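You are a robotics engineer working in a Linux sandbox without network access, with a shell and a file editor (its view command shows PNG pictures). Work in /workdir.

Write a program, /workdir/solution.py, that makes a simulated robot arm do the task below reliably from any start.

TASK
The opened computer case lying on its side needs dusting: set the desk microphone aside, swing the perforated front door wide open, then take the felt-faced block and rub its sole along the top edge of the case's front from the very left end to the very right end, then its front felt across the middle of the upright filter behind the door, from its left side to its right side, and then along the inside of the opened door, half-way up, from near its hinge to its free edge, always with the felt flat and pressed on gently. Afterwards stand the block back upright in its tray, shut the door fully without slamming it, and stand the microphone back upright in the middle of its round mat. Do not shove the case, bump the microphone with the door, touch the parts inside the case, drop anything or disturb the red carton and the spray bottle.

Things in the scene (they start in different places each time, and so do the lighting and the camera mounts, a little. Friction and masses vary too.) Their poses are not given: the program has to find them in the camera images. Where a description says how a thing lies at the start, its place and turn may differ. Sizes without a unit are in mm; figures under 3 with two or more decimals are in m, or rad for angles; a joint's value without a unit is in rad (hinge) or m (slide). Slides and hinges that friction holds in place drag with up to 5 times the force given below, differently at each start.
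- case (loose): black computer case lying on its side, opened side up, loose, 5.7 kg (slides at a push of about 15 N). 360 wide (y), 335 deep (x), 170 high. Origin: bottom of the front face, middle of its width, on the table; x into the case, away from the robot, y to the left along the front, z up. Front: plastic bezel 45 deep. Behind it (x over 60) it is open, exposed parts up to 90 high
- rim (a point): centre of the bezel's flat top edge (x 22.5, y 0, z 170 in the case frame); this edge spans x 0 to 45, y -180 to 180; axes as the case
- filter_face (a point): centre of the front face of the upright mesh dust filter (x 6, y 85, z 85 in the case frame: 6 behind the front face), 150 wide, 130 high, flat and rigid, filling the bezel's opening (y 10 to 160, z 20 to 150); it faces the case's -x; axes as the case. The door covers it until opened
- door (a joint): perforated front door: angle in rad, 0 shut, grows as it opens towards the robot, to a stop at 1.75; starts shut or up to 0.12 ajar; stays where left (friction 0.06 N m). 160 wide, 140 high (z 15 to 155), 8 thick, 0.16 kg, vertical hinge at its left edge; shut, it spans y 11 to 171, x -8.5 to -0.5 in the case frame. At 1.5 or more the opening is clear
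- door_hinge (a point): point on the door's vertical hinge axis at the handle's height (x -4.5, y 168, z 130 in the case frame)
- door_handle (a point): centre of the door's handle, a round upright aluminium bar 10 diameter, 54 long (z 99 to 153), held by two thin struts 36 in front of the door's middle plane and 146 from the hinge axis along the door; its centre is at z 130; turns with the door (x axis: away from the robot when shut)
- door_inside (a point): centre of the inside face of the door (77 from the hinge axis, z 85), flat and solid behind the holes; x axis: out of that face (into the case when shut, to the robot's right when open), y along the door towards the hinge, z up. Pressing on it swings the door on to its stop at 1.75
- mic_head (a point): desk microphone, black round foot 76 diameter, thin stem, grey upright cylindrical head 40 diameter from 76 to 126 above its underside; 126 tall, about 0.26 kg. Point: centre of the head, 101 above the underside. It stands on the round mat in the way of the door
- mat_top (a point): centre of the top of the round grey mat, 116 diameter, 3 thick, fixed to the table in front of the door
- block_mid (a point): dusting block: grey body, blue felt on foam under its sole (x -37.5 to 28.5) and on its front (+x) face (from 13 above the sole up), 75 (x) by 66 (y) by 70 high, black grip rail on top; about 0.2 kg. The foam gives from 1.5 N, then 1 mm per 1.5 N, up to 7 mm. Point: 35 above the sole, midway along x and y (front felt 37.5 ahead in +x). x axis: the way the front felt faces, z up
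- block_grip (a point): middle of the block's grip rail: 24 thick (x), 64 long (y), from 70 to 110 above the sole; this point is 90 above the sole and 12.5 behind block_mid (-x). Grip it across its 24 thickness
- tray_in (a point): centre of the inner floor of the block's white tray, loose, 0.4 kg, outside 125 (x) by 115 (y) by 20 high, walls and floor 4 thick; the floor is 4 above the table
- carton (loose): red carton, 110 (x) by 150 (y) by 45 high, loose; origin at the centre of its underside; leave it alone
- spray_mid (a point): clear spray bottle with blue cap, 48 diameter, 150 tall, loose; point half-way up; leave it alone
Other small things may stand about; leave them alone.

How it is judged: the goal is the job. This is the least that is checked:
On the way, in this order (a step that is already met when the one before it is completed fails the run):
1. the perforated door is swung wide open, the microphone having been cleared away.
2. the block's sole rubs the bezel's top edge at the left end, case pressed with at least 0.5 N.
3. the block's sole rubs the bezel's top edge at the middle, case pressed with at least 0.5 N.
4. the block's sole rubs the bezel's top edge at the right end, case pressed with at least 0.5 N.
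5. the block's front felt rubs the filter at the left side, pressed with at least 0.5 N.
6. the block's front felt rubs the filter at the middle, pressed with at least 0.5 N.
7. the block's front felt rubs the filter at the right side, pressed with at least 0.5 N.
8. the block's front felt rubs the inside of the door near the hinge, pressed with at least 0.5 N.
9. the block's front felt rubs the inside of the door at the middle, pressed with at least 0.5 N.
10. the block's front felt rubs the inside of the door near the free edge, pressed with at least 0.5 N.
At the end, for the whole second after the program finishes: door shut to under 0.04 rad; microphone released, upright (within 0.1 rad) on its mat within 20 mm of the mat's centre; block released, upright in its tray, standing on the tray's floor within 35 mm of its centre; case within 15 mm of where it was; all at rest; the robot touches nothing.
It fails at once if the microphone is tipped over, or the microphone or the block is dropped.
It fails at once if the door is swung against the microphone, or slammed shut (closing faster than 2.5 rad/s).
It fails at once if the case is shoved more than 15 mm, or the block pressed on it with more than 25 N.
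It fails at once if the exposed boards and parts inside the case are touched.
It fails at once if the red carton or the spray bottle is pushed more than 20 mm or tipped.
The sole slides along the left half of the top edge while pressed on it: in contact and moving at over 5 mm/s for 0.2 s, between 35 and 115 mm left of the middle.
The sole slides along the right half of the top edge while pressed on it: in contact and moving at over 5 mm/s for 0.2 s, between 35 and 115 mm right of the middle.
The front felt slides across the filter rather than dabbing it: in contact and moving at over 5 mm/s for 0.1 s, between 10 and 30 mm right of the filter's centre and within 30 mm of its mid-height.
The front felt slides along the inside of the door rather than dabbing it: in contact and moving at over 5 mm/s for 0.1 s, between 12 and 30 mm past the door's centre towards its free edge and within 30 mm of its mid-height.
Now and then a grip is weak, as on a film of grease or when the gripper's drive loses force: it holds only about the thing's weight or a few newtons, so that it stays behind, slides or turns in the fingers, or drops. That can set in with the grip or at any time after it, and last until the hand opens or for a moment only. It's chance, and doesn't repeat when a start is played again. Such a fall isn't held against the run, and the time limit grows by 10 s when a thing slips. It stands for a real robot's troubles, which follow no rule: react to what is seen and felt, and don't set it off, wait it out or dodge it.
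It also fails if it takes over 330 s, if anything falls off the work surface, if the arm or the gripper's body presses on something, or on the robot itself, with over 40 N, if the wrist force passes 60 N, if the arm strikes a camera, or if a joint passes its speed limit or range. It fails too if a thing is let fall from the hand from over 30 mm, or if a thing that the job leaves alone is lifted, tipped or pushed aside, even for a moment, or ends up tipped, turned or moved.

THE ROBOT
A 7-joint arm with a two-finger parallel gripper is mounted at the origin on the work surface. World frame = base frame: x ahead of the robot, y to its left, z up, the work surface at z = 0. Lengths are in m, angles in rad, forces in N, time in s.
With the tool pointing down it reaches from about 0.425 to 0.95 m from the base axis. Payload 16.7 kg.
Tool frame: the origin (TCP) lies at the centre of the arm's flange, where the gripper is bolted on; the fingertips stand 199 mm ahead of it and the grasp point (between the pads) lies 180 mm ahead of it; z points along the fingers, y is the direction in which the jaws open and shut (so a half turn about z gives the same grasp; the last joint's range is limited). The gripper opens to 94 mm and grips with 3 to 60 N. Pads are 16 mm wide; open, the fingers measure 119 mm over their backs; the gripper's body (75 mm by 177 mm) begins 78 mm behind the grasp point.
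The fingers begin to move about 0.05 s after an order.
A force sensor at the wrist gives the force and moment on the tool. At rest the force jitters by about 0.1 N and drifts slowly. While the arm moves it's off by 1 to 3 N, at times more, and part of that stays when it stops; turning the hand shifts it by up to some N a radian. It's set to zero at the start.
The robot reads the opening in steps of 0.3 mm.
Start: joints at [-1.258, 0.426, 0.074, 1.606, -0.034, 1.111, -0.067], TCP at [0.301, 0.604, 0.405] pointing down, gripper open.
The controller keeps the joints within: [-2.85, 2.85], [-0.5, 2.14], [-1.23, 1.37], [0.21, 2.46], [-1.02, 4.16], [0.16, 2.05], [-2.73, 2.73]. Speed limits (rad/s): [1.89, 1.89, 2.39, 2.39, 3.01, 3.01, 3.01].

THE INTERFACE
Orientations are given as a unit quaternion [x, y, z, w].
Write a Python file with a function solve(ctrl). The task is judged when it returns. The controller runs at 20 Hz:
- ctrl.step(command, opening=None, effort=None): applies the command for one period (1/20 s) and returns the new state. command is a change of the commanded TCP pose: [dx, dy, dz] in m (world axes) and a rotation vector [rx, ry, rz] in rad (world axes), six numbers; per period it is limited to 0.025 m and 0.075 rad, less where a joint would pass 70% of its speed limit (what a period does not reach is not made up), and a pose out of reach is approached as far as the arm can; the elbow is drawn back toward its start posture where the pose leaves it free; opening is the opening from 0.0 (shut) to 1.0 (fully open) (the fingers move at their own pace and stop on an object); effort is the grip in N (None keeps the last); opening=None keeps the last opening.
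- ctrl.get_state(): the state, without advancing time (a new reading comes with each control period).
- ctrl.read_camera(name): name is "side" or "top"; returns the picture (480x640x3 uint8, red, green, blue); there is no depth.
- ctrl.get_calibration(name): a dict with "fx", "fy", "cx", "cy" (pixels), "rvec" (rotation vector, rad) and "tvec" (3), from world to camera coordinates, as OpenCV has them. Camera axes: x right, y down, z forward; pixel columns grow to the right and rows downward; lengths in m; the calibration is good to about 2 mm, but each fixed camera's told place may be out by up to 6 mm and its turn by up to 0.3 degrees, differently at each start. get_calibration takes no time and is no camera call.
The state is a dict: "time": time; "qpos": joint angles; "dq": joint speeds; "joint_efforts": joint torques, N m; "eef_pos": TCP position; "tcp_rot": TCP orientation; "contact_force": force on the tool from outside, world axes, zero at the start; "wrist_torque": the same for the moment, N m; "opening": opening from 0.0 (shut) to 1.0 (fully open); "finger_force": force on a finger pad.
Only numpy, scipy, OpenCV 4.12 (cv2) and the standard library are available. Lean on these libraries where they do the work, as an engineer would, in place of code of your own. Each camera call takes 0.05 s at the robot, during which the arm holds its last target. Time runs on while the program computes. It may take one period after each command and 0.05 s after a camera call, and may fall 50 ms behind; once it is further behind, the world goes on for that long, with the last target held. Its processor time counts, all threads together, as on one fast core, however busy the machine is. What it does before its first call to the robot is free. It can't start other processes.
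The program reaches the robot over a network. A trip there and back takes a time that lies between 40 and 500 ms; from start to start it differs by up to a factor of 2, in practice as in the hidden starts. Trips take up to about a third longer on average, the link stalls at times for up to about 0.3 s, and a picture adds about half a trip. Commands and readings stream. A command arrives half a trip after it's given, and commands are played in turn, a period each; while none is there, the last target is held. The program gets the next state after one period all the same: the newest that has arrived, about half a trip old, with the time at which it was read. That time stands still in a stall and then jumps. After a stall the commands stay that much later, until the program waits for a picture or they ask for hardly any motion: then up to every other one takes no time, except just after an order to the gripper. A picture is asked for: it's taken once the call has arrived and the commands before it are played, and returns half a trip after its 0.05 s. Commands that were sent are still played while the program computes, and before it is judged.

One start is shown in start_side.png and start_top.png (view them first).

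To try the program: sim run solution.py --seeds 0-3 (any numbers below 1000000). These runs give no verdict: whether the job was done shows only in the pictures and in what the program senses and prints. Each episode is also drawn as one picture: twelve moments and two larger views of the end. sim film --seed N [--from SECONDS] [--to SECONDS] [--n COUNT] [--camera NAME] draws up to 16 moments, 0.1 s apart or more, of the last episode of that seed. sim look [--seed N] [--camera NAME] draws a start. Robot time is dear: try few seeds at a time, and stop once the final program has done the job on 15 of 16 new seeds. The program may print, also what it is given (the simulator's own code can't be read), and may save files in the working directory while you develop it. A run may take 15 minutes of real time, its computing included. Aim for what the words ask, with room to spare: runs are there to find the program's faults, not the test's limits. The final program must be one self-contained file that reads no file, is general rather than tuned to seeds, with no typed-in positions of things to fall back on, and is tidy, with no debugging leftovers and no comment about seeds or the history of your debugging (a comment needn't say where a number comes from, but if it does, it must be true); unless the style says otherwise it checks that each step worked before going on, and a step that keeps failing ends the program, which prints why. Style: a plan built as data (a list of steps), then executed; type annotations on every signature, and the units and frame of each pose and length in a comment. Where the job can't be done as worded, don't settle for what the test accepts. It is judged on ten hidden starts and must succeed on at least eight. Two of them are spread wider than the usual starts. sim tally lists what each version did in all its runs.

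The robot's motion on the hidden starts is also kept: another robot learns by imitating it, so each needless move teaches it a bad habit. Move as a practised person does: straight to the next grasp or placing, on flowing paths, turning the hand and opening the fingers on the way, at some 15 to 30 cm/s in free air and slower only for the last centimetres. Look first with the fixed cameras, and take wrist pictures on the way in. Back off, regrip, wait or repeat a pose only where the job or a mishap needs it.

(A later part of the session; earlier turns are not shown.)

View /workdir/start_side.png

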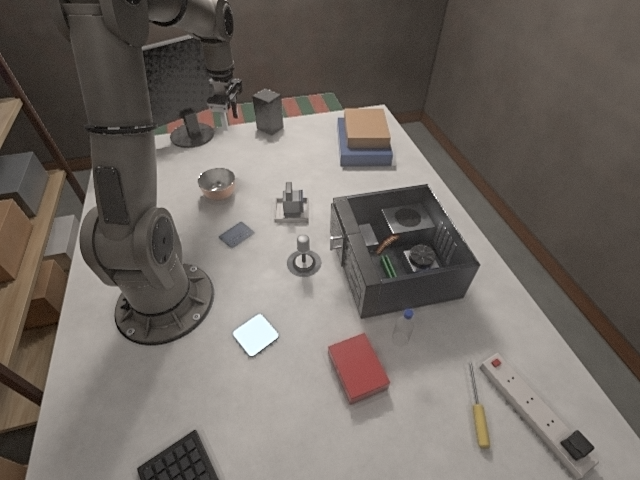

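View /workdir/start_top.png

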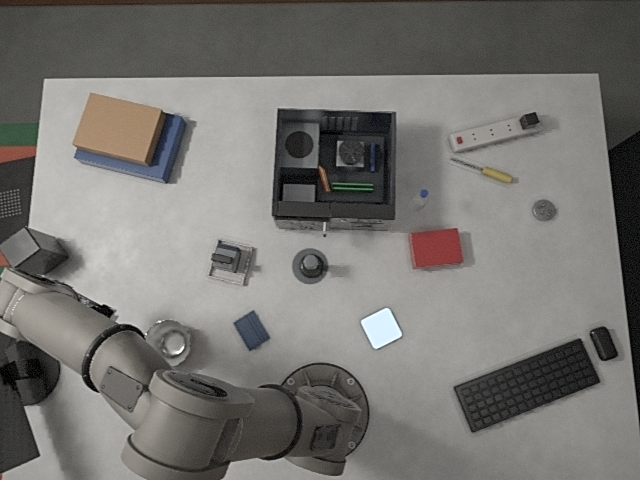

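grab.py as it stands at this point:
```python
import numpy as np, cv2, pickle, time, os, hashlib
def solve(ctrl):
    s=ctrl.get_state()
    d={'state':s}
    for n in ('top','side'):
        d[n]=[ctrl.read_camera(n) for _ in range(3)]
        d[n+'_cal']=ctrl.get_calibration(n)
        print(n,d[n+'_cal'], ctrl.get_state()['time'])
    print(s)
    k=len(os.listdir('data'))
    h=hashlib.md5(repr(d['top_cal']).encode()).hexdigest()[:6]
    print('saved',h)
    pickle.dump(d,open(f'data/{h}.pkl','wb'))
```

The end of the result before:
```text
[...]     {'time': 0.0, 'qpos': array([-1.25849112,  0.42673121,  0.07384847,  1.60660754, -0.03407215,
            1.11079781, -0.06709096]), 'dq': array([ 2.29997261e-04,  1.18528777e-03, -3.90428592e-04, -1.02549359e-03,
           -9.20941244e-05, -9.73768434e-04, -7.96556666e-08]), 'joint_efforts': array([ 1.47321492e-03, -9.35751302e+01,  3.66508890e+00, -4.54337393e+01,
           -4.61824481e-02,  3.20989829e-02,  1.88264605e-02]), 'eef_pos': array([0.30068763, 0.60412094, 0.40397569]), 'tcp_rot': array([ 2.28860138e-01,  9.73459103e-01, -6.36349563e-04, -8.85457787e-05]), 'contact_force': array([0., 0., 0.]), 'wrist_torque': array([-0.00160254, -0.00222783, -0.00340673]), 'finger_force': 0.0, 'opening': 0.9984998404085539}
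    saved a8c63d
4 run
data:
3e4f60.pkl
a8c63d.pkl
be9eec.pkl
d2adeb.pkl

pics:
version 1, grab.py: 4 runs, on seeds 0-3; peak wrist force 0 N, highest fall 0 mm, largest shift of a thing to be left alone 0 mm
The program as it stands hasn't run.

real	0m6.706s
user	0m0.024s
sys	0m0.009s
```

```bash
cd /workdir; cat > v.py <<'E'
import pickle,cv2,numpy as np,glob,sys
from scipy.spatial.transform import Rotation as R
ids=['d2adeb','be9eec','3e4f60','a8c63d']
for cam in('top','side'):
    ims=[]
    for i in ids:
        d=pickle.load(open(f'data/{i}.pkl','rb'))
        c=d[cam+'_cal']; print(cam,-R.from_rotvec(c['rvec']).inv().apply(c['tvec']), np.std(d[cam][0].astype(float)-d[cam][1]))
        ims.append(d[cam][0][...,::-1])
    cv2.imwrite(f'{cam}4.png',np.vstack([np.hstack(ims[:2]),np.hstack(ims[2:])]))
d=pickle.load(open(f'data/{ids[0]}.pkl','rb'))
cv2.imwrite('z1.png',cv2.resize(d['top'][0][90:310,190:480,::-1],None,fx=4.5,fy=4.5,interpolation=cv2.INTER_CUBIC))
cv2.imwrite('z2.png',cv2.resize(d['side'][0][160:360,230:500,::-1],None,fx=4.8,fy=4.8,interpolation=cv2.INTER_CUBIC))
E
python3 v.py
```

View /workdir/top4.png

View /workdir/side4.png

View /workdir/z1.png

View /workdir/z2.png

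```text
top [2.30498140e-01 1.06716304e-03 1.57509350e+00] 3.501582594421977
top [0.21210325 0.01132103 1.59680524] 3.7224594956807473
top [0.22337002 0.02779554 1.60368432] 3.905442477783021
top [0.23745123 0.01179677 1.60237264] 3.6306570759330845
side [ 0.27595994 -0.74048685  0.94992904] 3.013697085119826
side [ 0.27516828 -0.72581905  0.96542288] 3.1522906227862597
side [ 0.27222228 -0.72274433  0.98762378] 3.2067323107215384
side [ 0.25550638 -0.7166325   0.95062459] 2.7426496566892324
```

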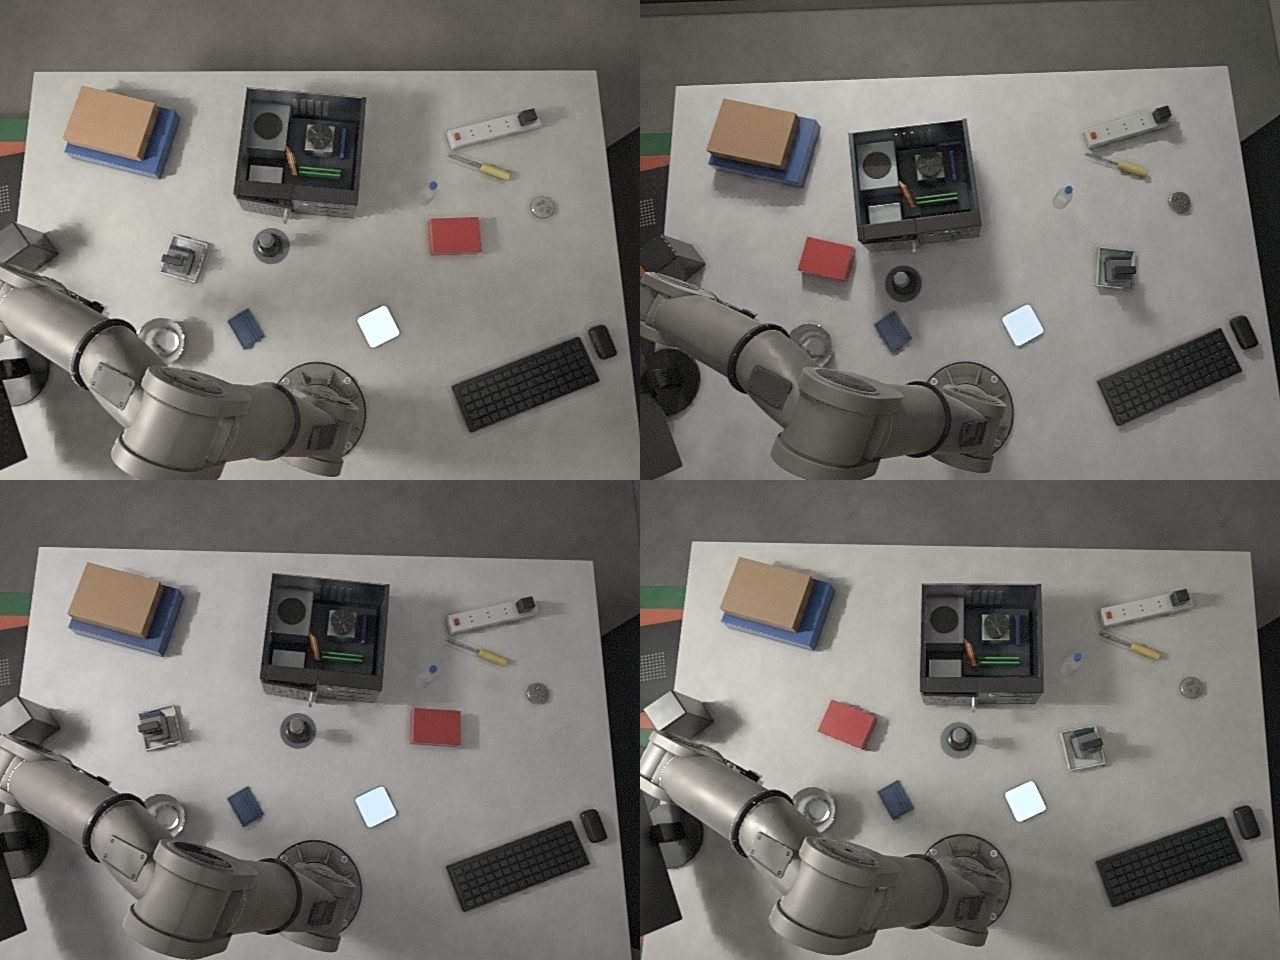

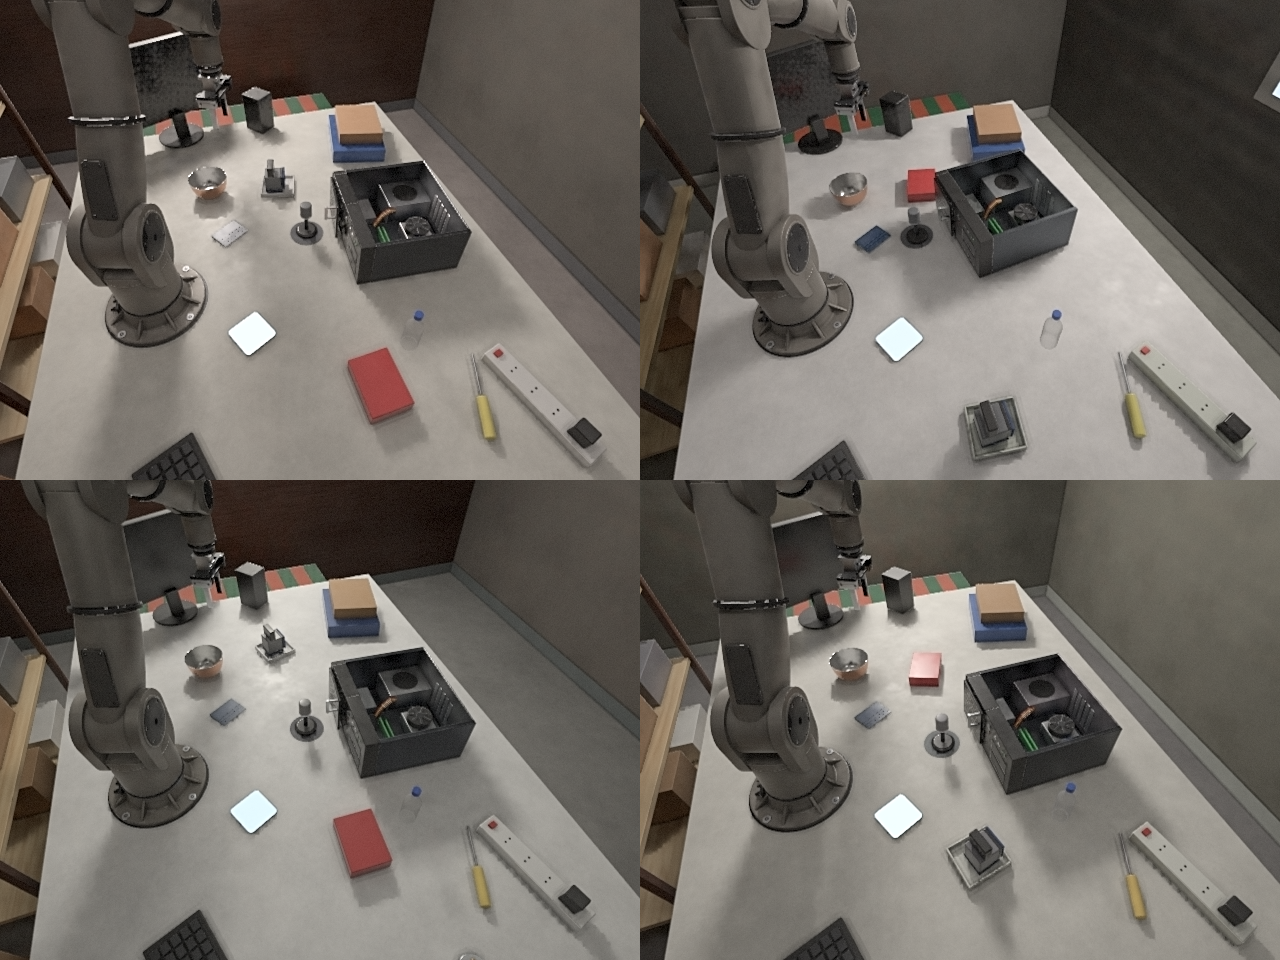

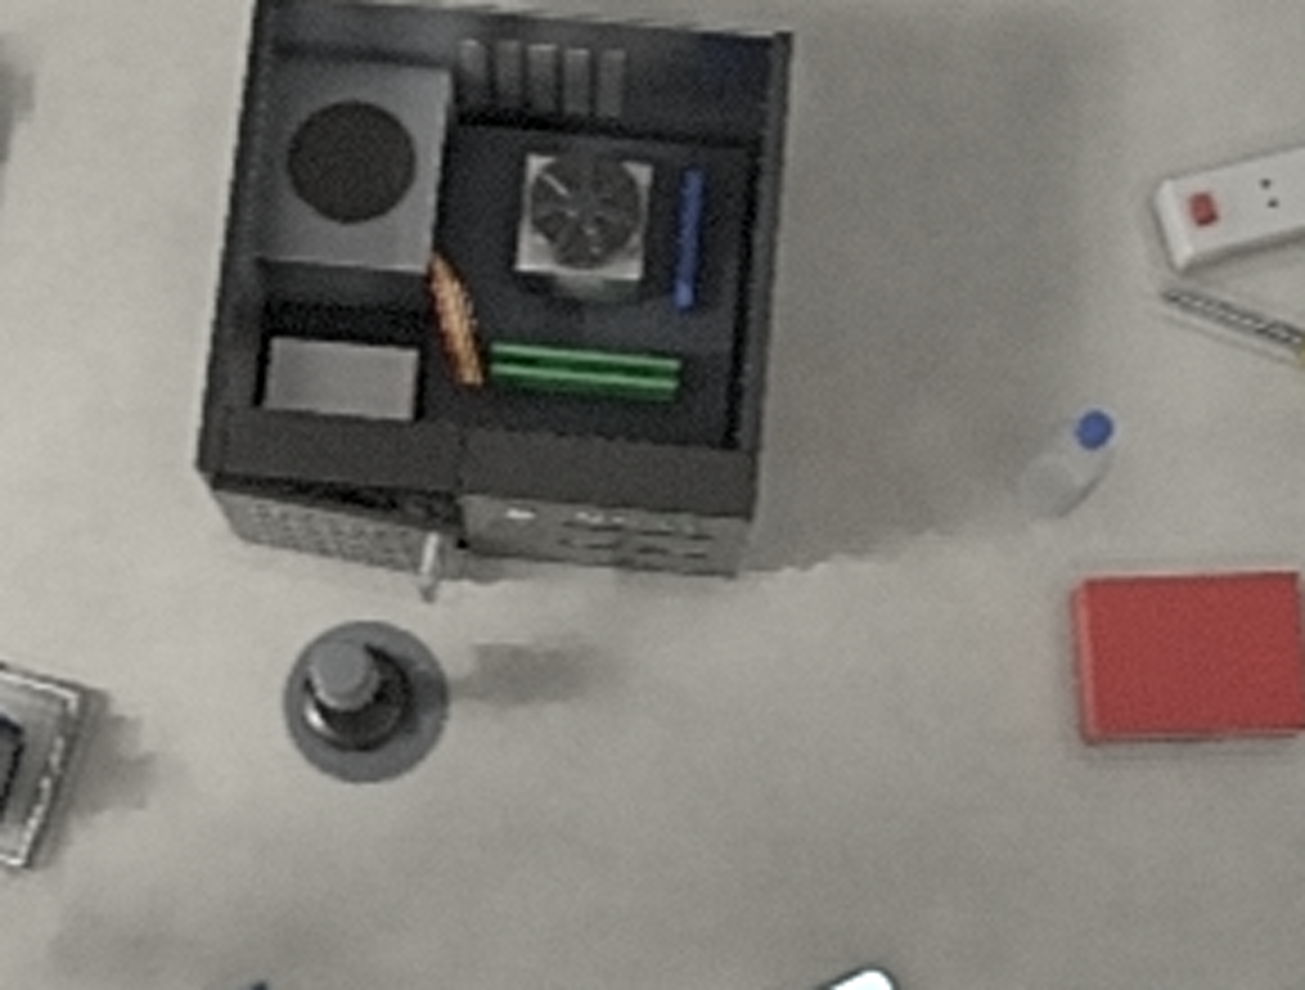

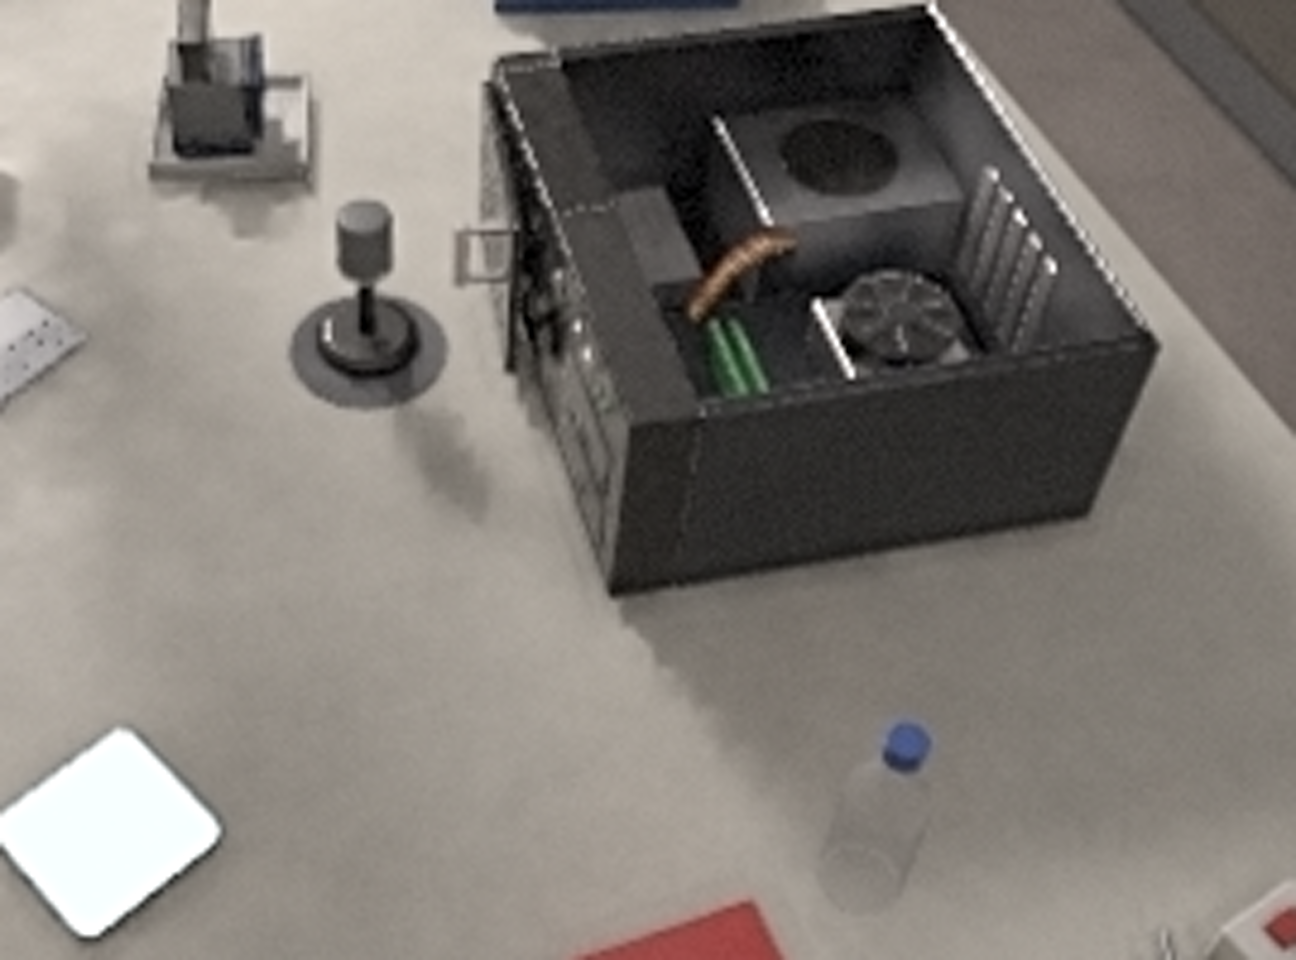

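```bash
cd /workdir; cat > grab.py <<'E'
import numpy as np, pickle, os
def solve(ctrl):
    d={'state':ctrl.get_state()}
    for n in ('top','side'):
        d[n]=[ctrl.read_camera(n)]
        d[n+'_cal']=ctrl.get_calibration(n)
    import hashlib
    h=hashlib.md5(repr(d['top_cal']).encode()).hexdigest()[:6]
    print('saved',h,ctrl.get_state()['time'])
    pickle.dump(d,open(f'data/{h}.pkl','wb'))
E
sim run grab.py --seeds 4-27 > g.txt; python3 - <<'E'
import re,os
t=open('/workdir/g.txt').read()
m=re.findall(r'seed (\d+):.*?saved (\w+) ([\d.]+)',t,re.S)+[('0','d2adeb',0),('1','be9eec',0),('2','3e4f60',0),('3','a8c63d',0)]
for s,h,tt in m: os.rename(f'/workdir/data/{h}.pkl',f'/workdir/data/s{s}.pkl'); print(s,tt,end='; ')
E
cat > v.py <<'E'
import pickle,cv2,numpy as np
ims=[pickle.load(open(f'data/s{i}.pkl','rb'))['top'][0][60:360,110:540,::-1] for i in range(4,28)]
cv2.imwrite('m.png',np.vstack([np.hstack(ims[i:i+4]) for i in range(0,24,4)]))
def crop(s,cam,x,y,w=40,f=6):
    im=pickle.load(open(f'data/s{s}.pkl','rb'))[cam][0]
    return cv2.resize(cv2.getRectSubPix(im,(2*w,2*w),(x,y))[...,::-1],(480,480),interpolation=cv2.INTER_CUBIC)
cv2.imwrite('z1.png',np.vstack([np.hstack([crop(0,'top',184,258),crop(1,'top',476,270),crop(3,'top',444,268),crop(0,'top',320,410,60)]),np.hstack([crop(0,'side',278,180),crop(1,'side',355,426),crop(3,'side',340,376),crop(0,'side',158,300,60)]),np.hstack([crop(0,'side',212,95),crop(1,'side',212,105),crop(2,'top',158,248),crop(2,'side',274,164)])]))
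E
python3 v.py
```

View /workdir/m.png

View /workdir/z1.png

```text
4 0.2417; 5 0.2667; 6 0.3083; 7 0.2833; 8 0.2917; 9 0.3167; 10 0.2667; 11 0.275; 12 0.2333; 13 0.2667; 14 0.3083; 15 0.3; 16 0.225; 17 0.3083; 18 0.2917; 19 0.2667; 20 0.2917; 21 0.2667; 22 0.2333; 23 0.3167; 24 0.2583; 25 0.3167; 26 0.3; 27 0.225; 0 0; 1 0; 2 0; 3 0;
```

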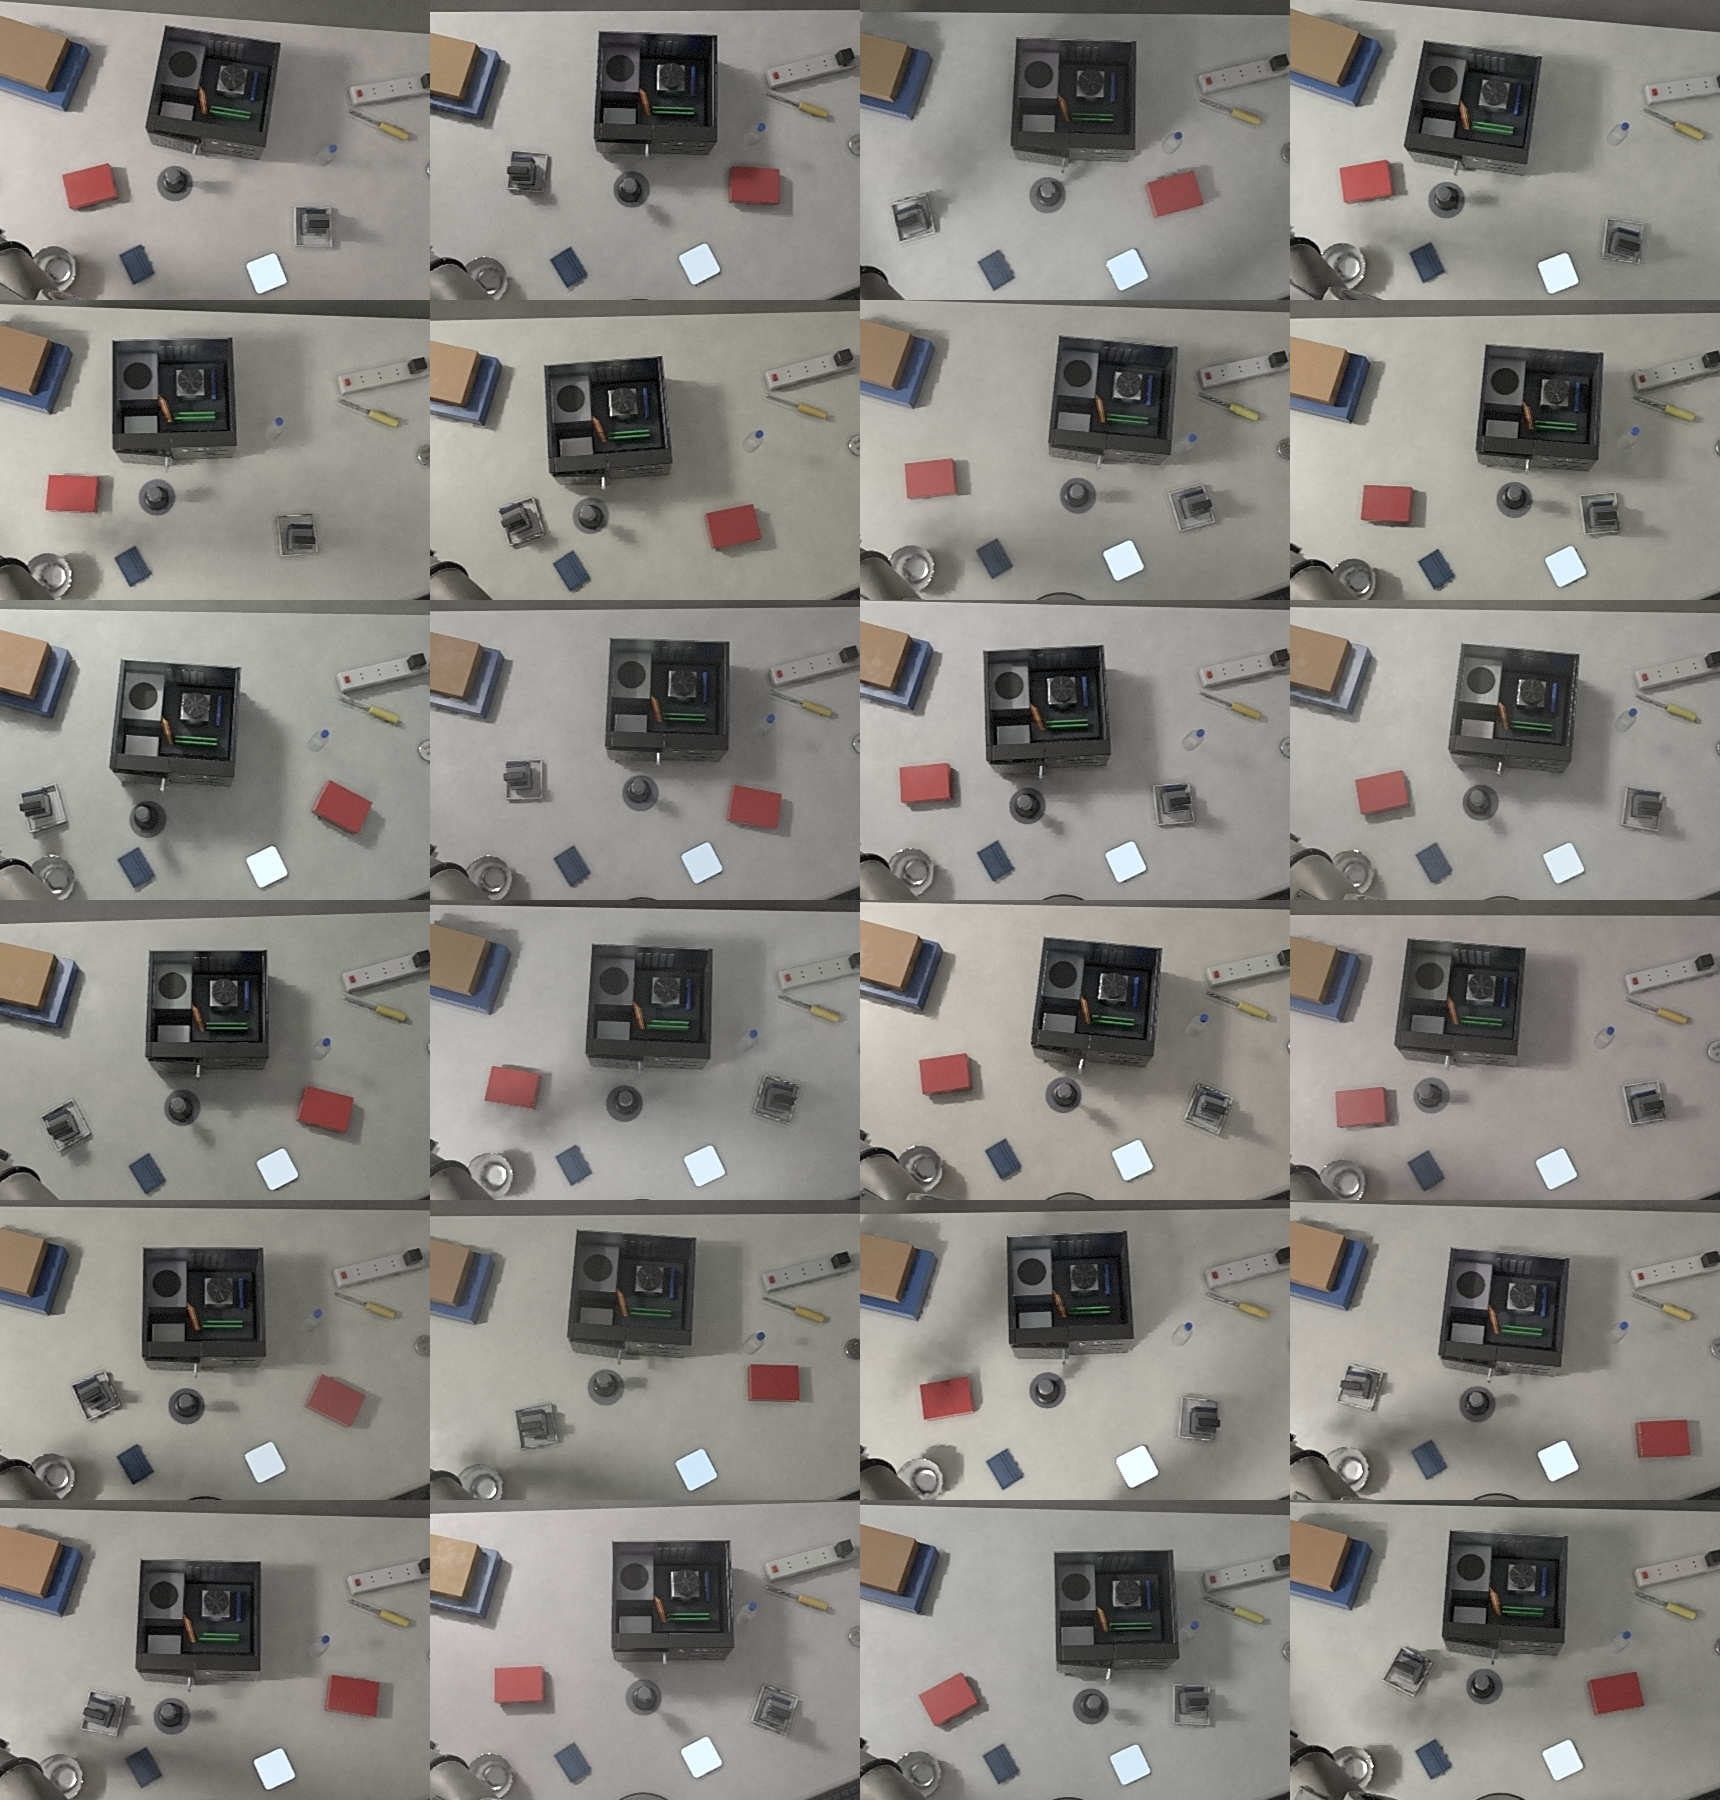

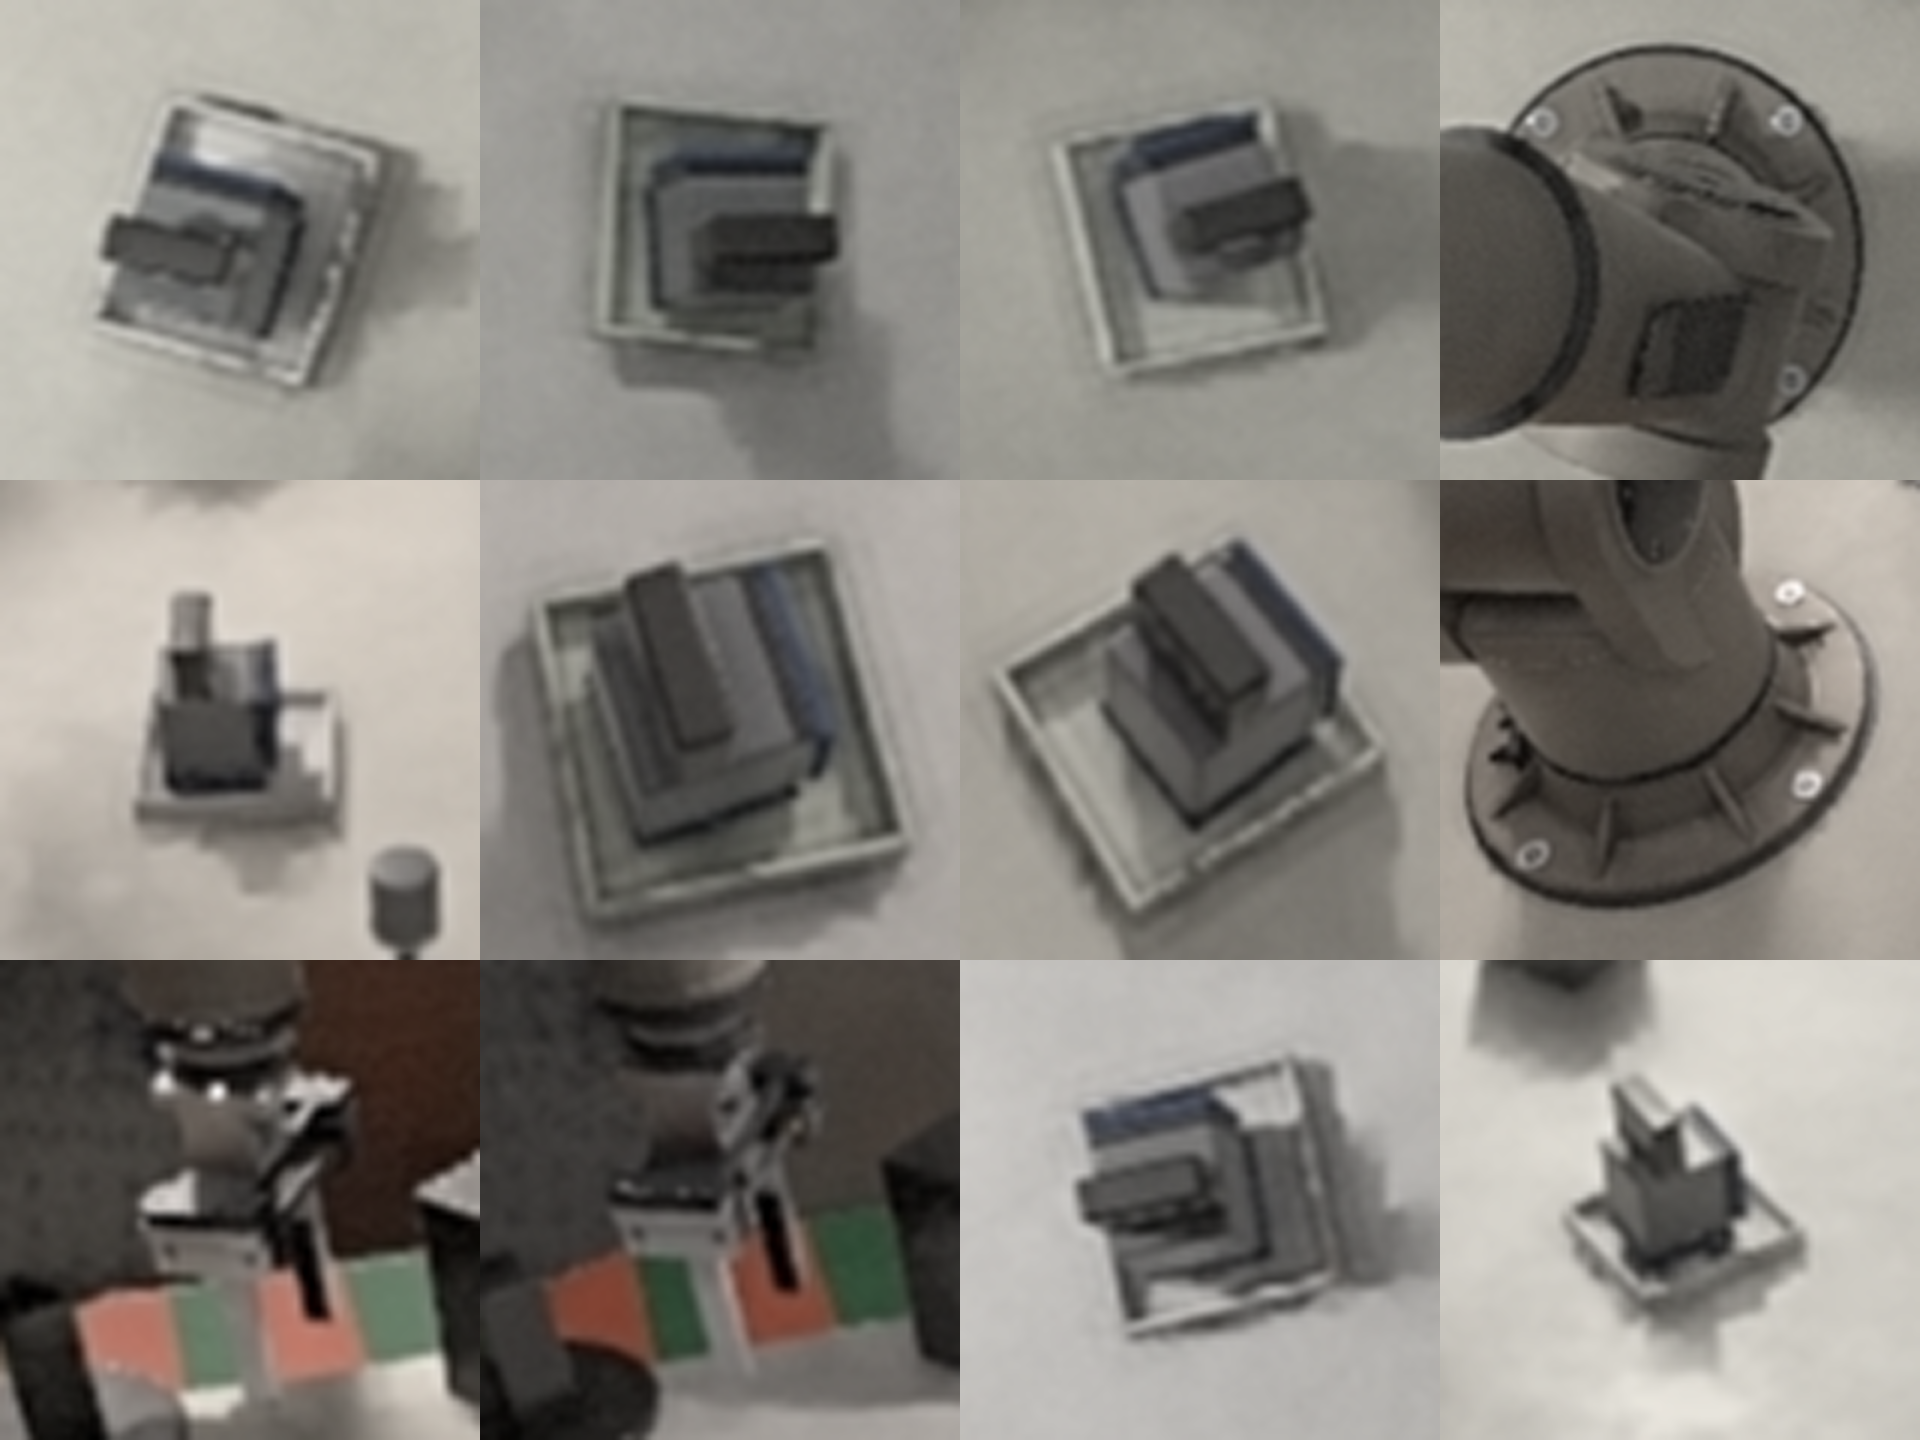

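```bash
cd /workdir; cat > per.py <<'E'
from __future__ import annotations
from dataclasses import dataclass, field, replace
from typing import Any, Callable, Sequence
import cv2
import numpy as np
from scipy import ndimage, optimize
from scipy.spatial.transform import Rotation
Array=np.ndarray

@dataclass(frozen=True)
class Solid:
    outline: Array
    z0: float
    z1: float
    def planes(self):
        d=np.roll(self.outline,-1,0)-self.outline
        n=np.c_[d[:,1],-d[:,0],np.zeros(len(d))]/np.linalg.norm(d,axis=1)[:,None]
        return np.r_[n,[[0,0,1],[0,0,-1]]], np.r_[(n[:,:2]*self.outline).sum(1),self.z1,-self.z0]
def box(x0,x1,y0,y1,z0,z1):
    return Solid(np.array([[x0,y0],[x1,y0],[x1,y1],[x0,y1]])/1e3,z0/1e3,z1/1e3)
def cyl(d,z0,z1,x=0,y=0):
    a=np.linspace(0,2*np.pi,32,endpoint=False)
    return Solid((np.c_[np.cos(a),np.sin(a)]*d/2+[x,y])/1e3,z0/1e3,z1/1e3)
def place(pose,p):
    pose=np.asarray(pose)[...,None,:]
    c,s=np.cos(pose[...,2]),np.sin(pose[...,2])
    x=pose[...,0]+c*p[:,0]-s*p[:,1]
    return np.stack([x,pose[...,1]+s*p[:,0]+c*p[:,1],p[:,2]+0*x],-1)
def proj(cal,p):
    q=p@Rotation.from_rotvec(cal['rvec']).as_matrix().T+cal['tvec']
    return q[...,:2]/q[...,2:]*[cal['fx'],cal['fy']]+[cal['cx'],cal['cy']]
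def rect(im,cal,z,x0,x1,y0,y1,r):
    X,Y=np.meshgrid(np.arange(x1,x0,-r),np.arange(y1,y0,-r),indexing='ij')
    uv=proj(cal,np.stack([X,Y,X*0+z],-1)).astype(np.float32)
    return cv2.remap(im,uv,None,cv2.INTER_CUBIC)
E
cat > v.py <<'E'
from per import *
import pickle
out=[]
for cam in('top','side'):
  for z in (0,0.016):
    acc=[]
    for i in range(28):
        d=pickle.load(open(f'data/s{i}.pkl','rb'))
        acc.append(rect(d[cam][0],d[cam+'_cal'],z,-.2,.2,-.2,.2,.0005).astype(np.float32))
    if z: out+= [np.mean(acc,0),acc[5]]
cv2.imwrite('z1.png',np.vstack([np.hstack(out[:2]),np.hstack(out[2:])])[...,::-1]*1.3)
acc=[]
for i in range(28):
    d=pickle.load(open(f'data/s{i}.pkl','rb'))
    acc.append(rect(d['top'][0],d['top_cal'],0,-.2,1.2,-.9,.9,.002).astype(np.float32))
cv2.imwrite('z2.png',np.mean(acc,0)[...,::-1])
E
python3 v.py
```

View /workdir/z1.png

View /workdir/z2.png

```text
[ WARN:0@6.260] global loadsave.cpp:1063 imwrite_ Unsupported depth image for selected encoder is fallbacked to CV_8U.
```

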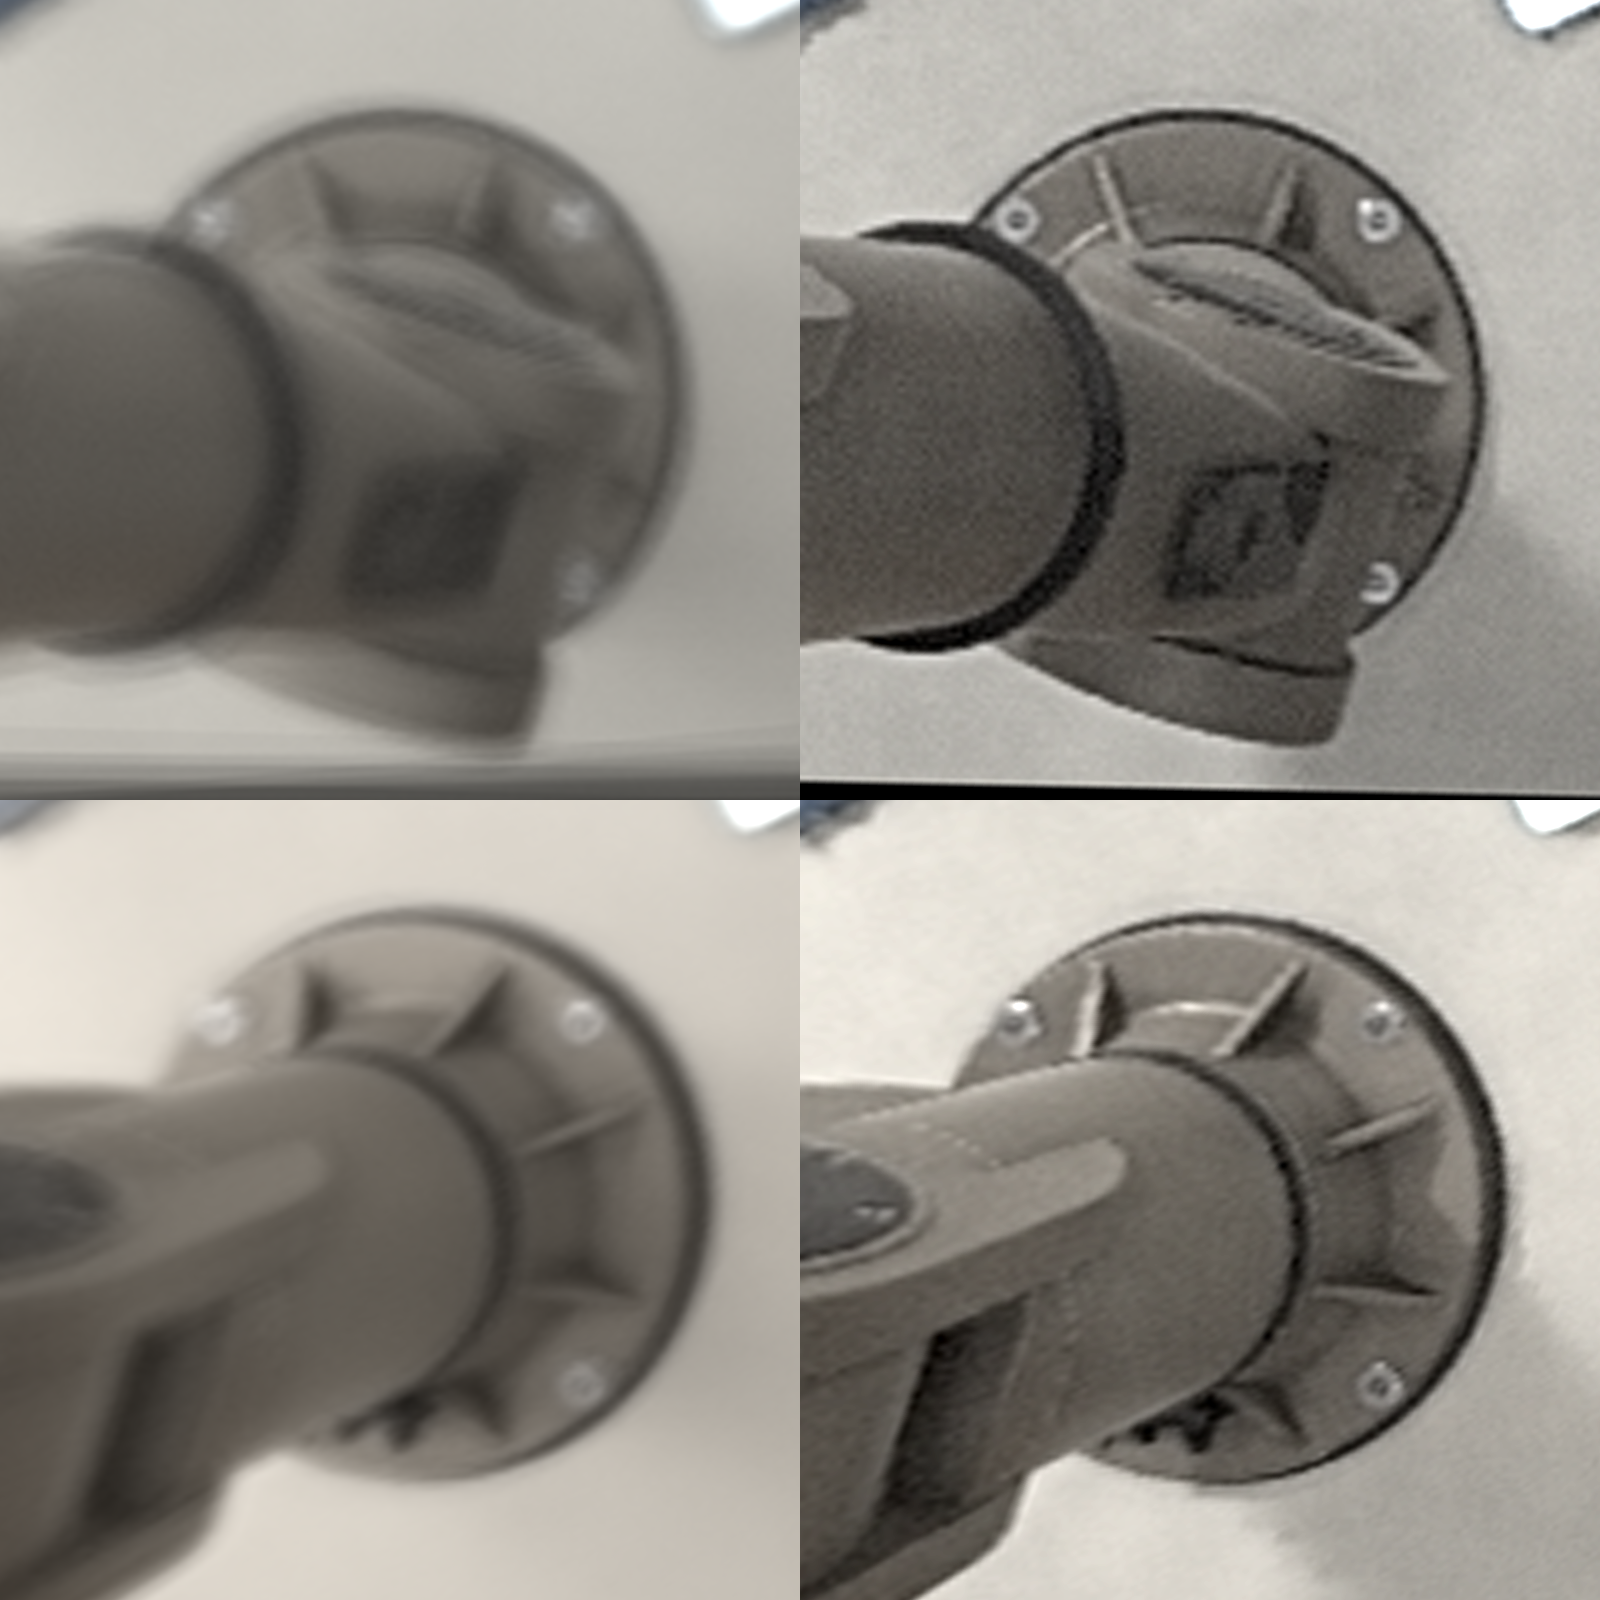

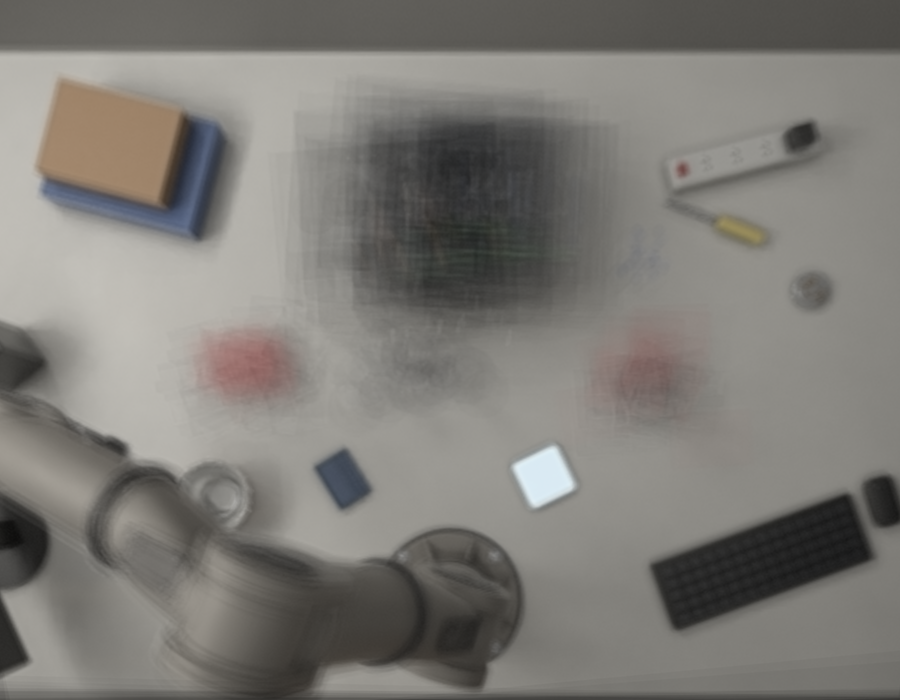

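```bash
cd /workdir; cat > ex1.py <<'E'
import numpy as np, pickle
from scipy.spatial.transform import Rotation as R
def solve(ctrl):
    s=ctrl.get_state(); L=[]
    P=[s['eef_pos'].copy(),R.from_quat(s['tcp_rot'])]
    def st(d,op=None,ef=None):
        P[0]=P[0]+d[:3]; P[1]=R.from_rotvec(d[3:])*P[1]
        s=ctrl.step(d,op,ef); L.append((P[0].copy(),P[1].as_quat(),op,s)); return s
    def go(p,yaw,T,lin=False,op=None):
        Rt=R.from_euler('z',yaw)*R.from_quat([1,0,0,0])
        D=np.r_[np.array(p)-P[0],(Rt*P[1].inv()).as_rotvec()]
        u=np.linspace(0,1,int(T*20)+1); w=u if lin else u**3*(10-15*u+6*u*u)
        for k in np.diff(w): st(D*k,op,10)
    def wait(T,op=None):
        for _ in range(int(T*20)): st(np.zeros(6),op)
    wait(.5)
    go([.45,.1,.47],np.pi/2,3.5); wait(1)
    go([.47,.1,.47],np.pi/2,2,True); wait(1)
    go([.47,0,.47],np.pi/2,2.5,True); wait(1)
    go([.47,0,.45],np.pi/2,2,True); wait(1,0.)
    go([.47,0.2,.45],np.pi/2,2.5,True); wait(1,1.)
    go([.6,0.2,.45],np.pi/2+1.4,2); wait(1)
    go([.45,-0.4,.55],np.pi/2,3.5); wait(.5)
    go([.35,0,.45],0,3);wait(1)
    pickle.dump(L,open('ex1.pkl','wb'))
E
sim run ex1.py --seeds 0; cat > v.py <<'E'
import pickle,numpy as np
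import matplotlib; print('mpl')
E
python3 v.py
```

```text
seed 0: ran (30.57 s)
  peaks (forces smoothed over 0.04 s; joint_speed as a share of its limit): {'wrist_N': 10.97, 'joint_speed': 0.49}
seed 0 drawn, picture: /workdir/pics/film_29_0.png
1 run
Traceback (most recent call last):
  File "/workdir/v.py", line 2, in <module>
    import matplotlib; print('mpl')
    ^^^^^^^^^^^^^^^^^
ModuleNotFoundError: No module named 'matplotlib'
```

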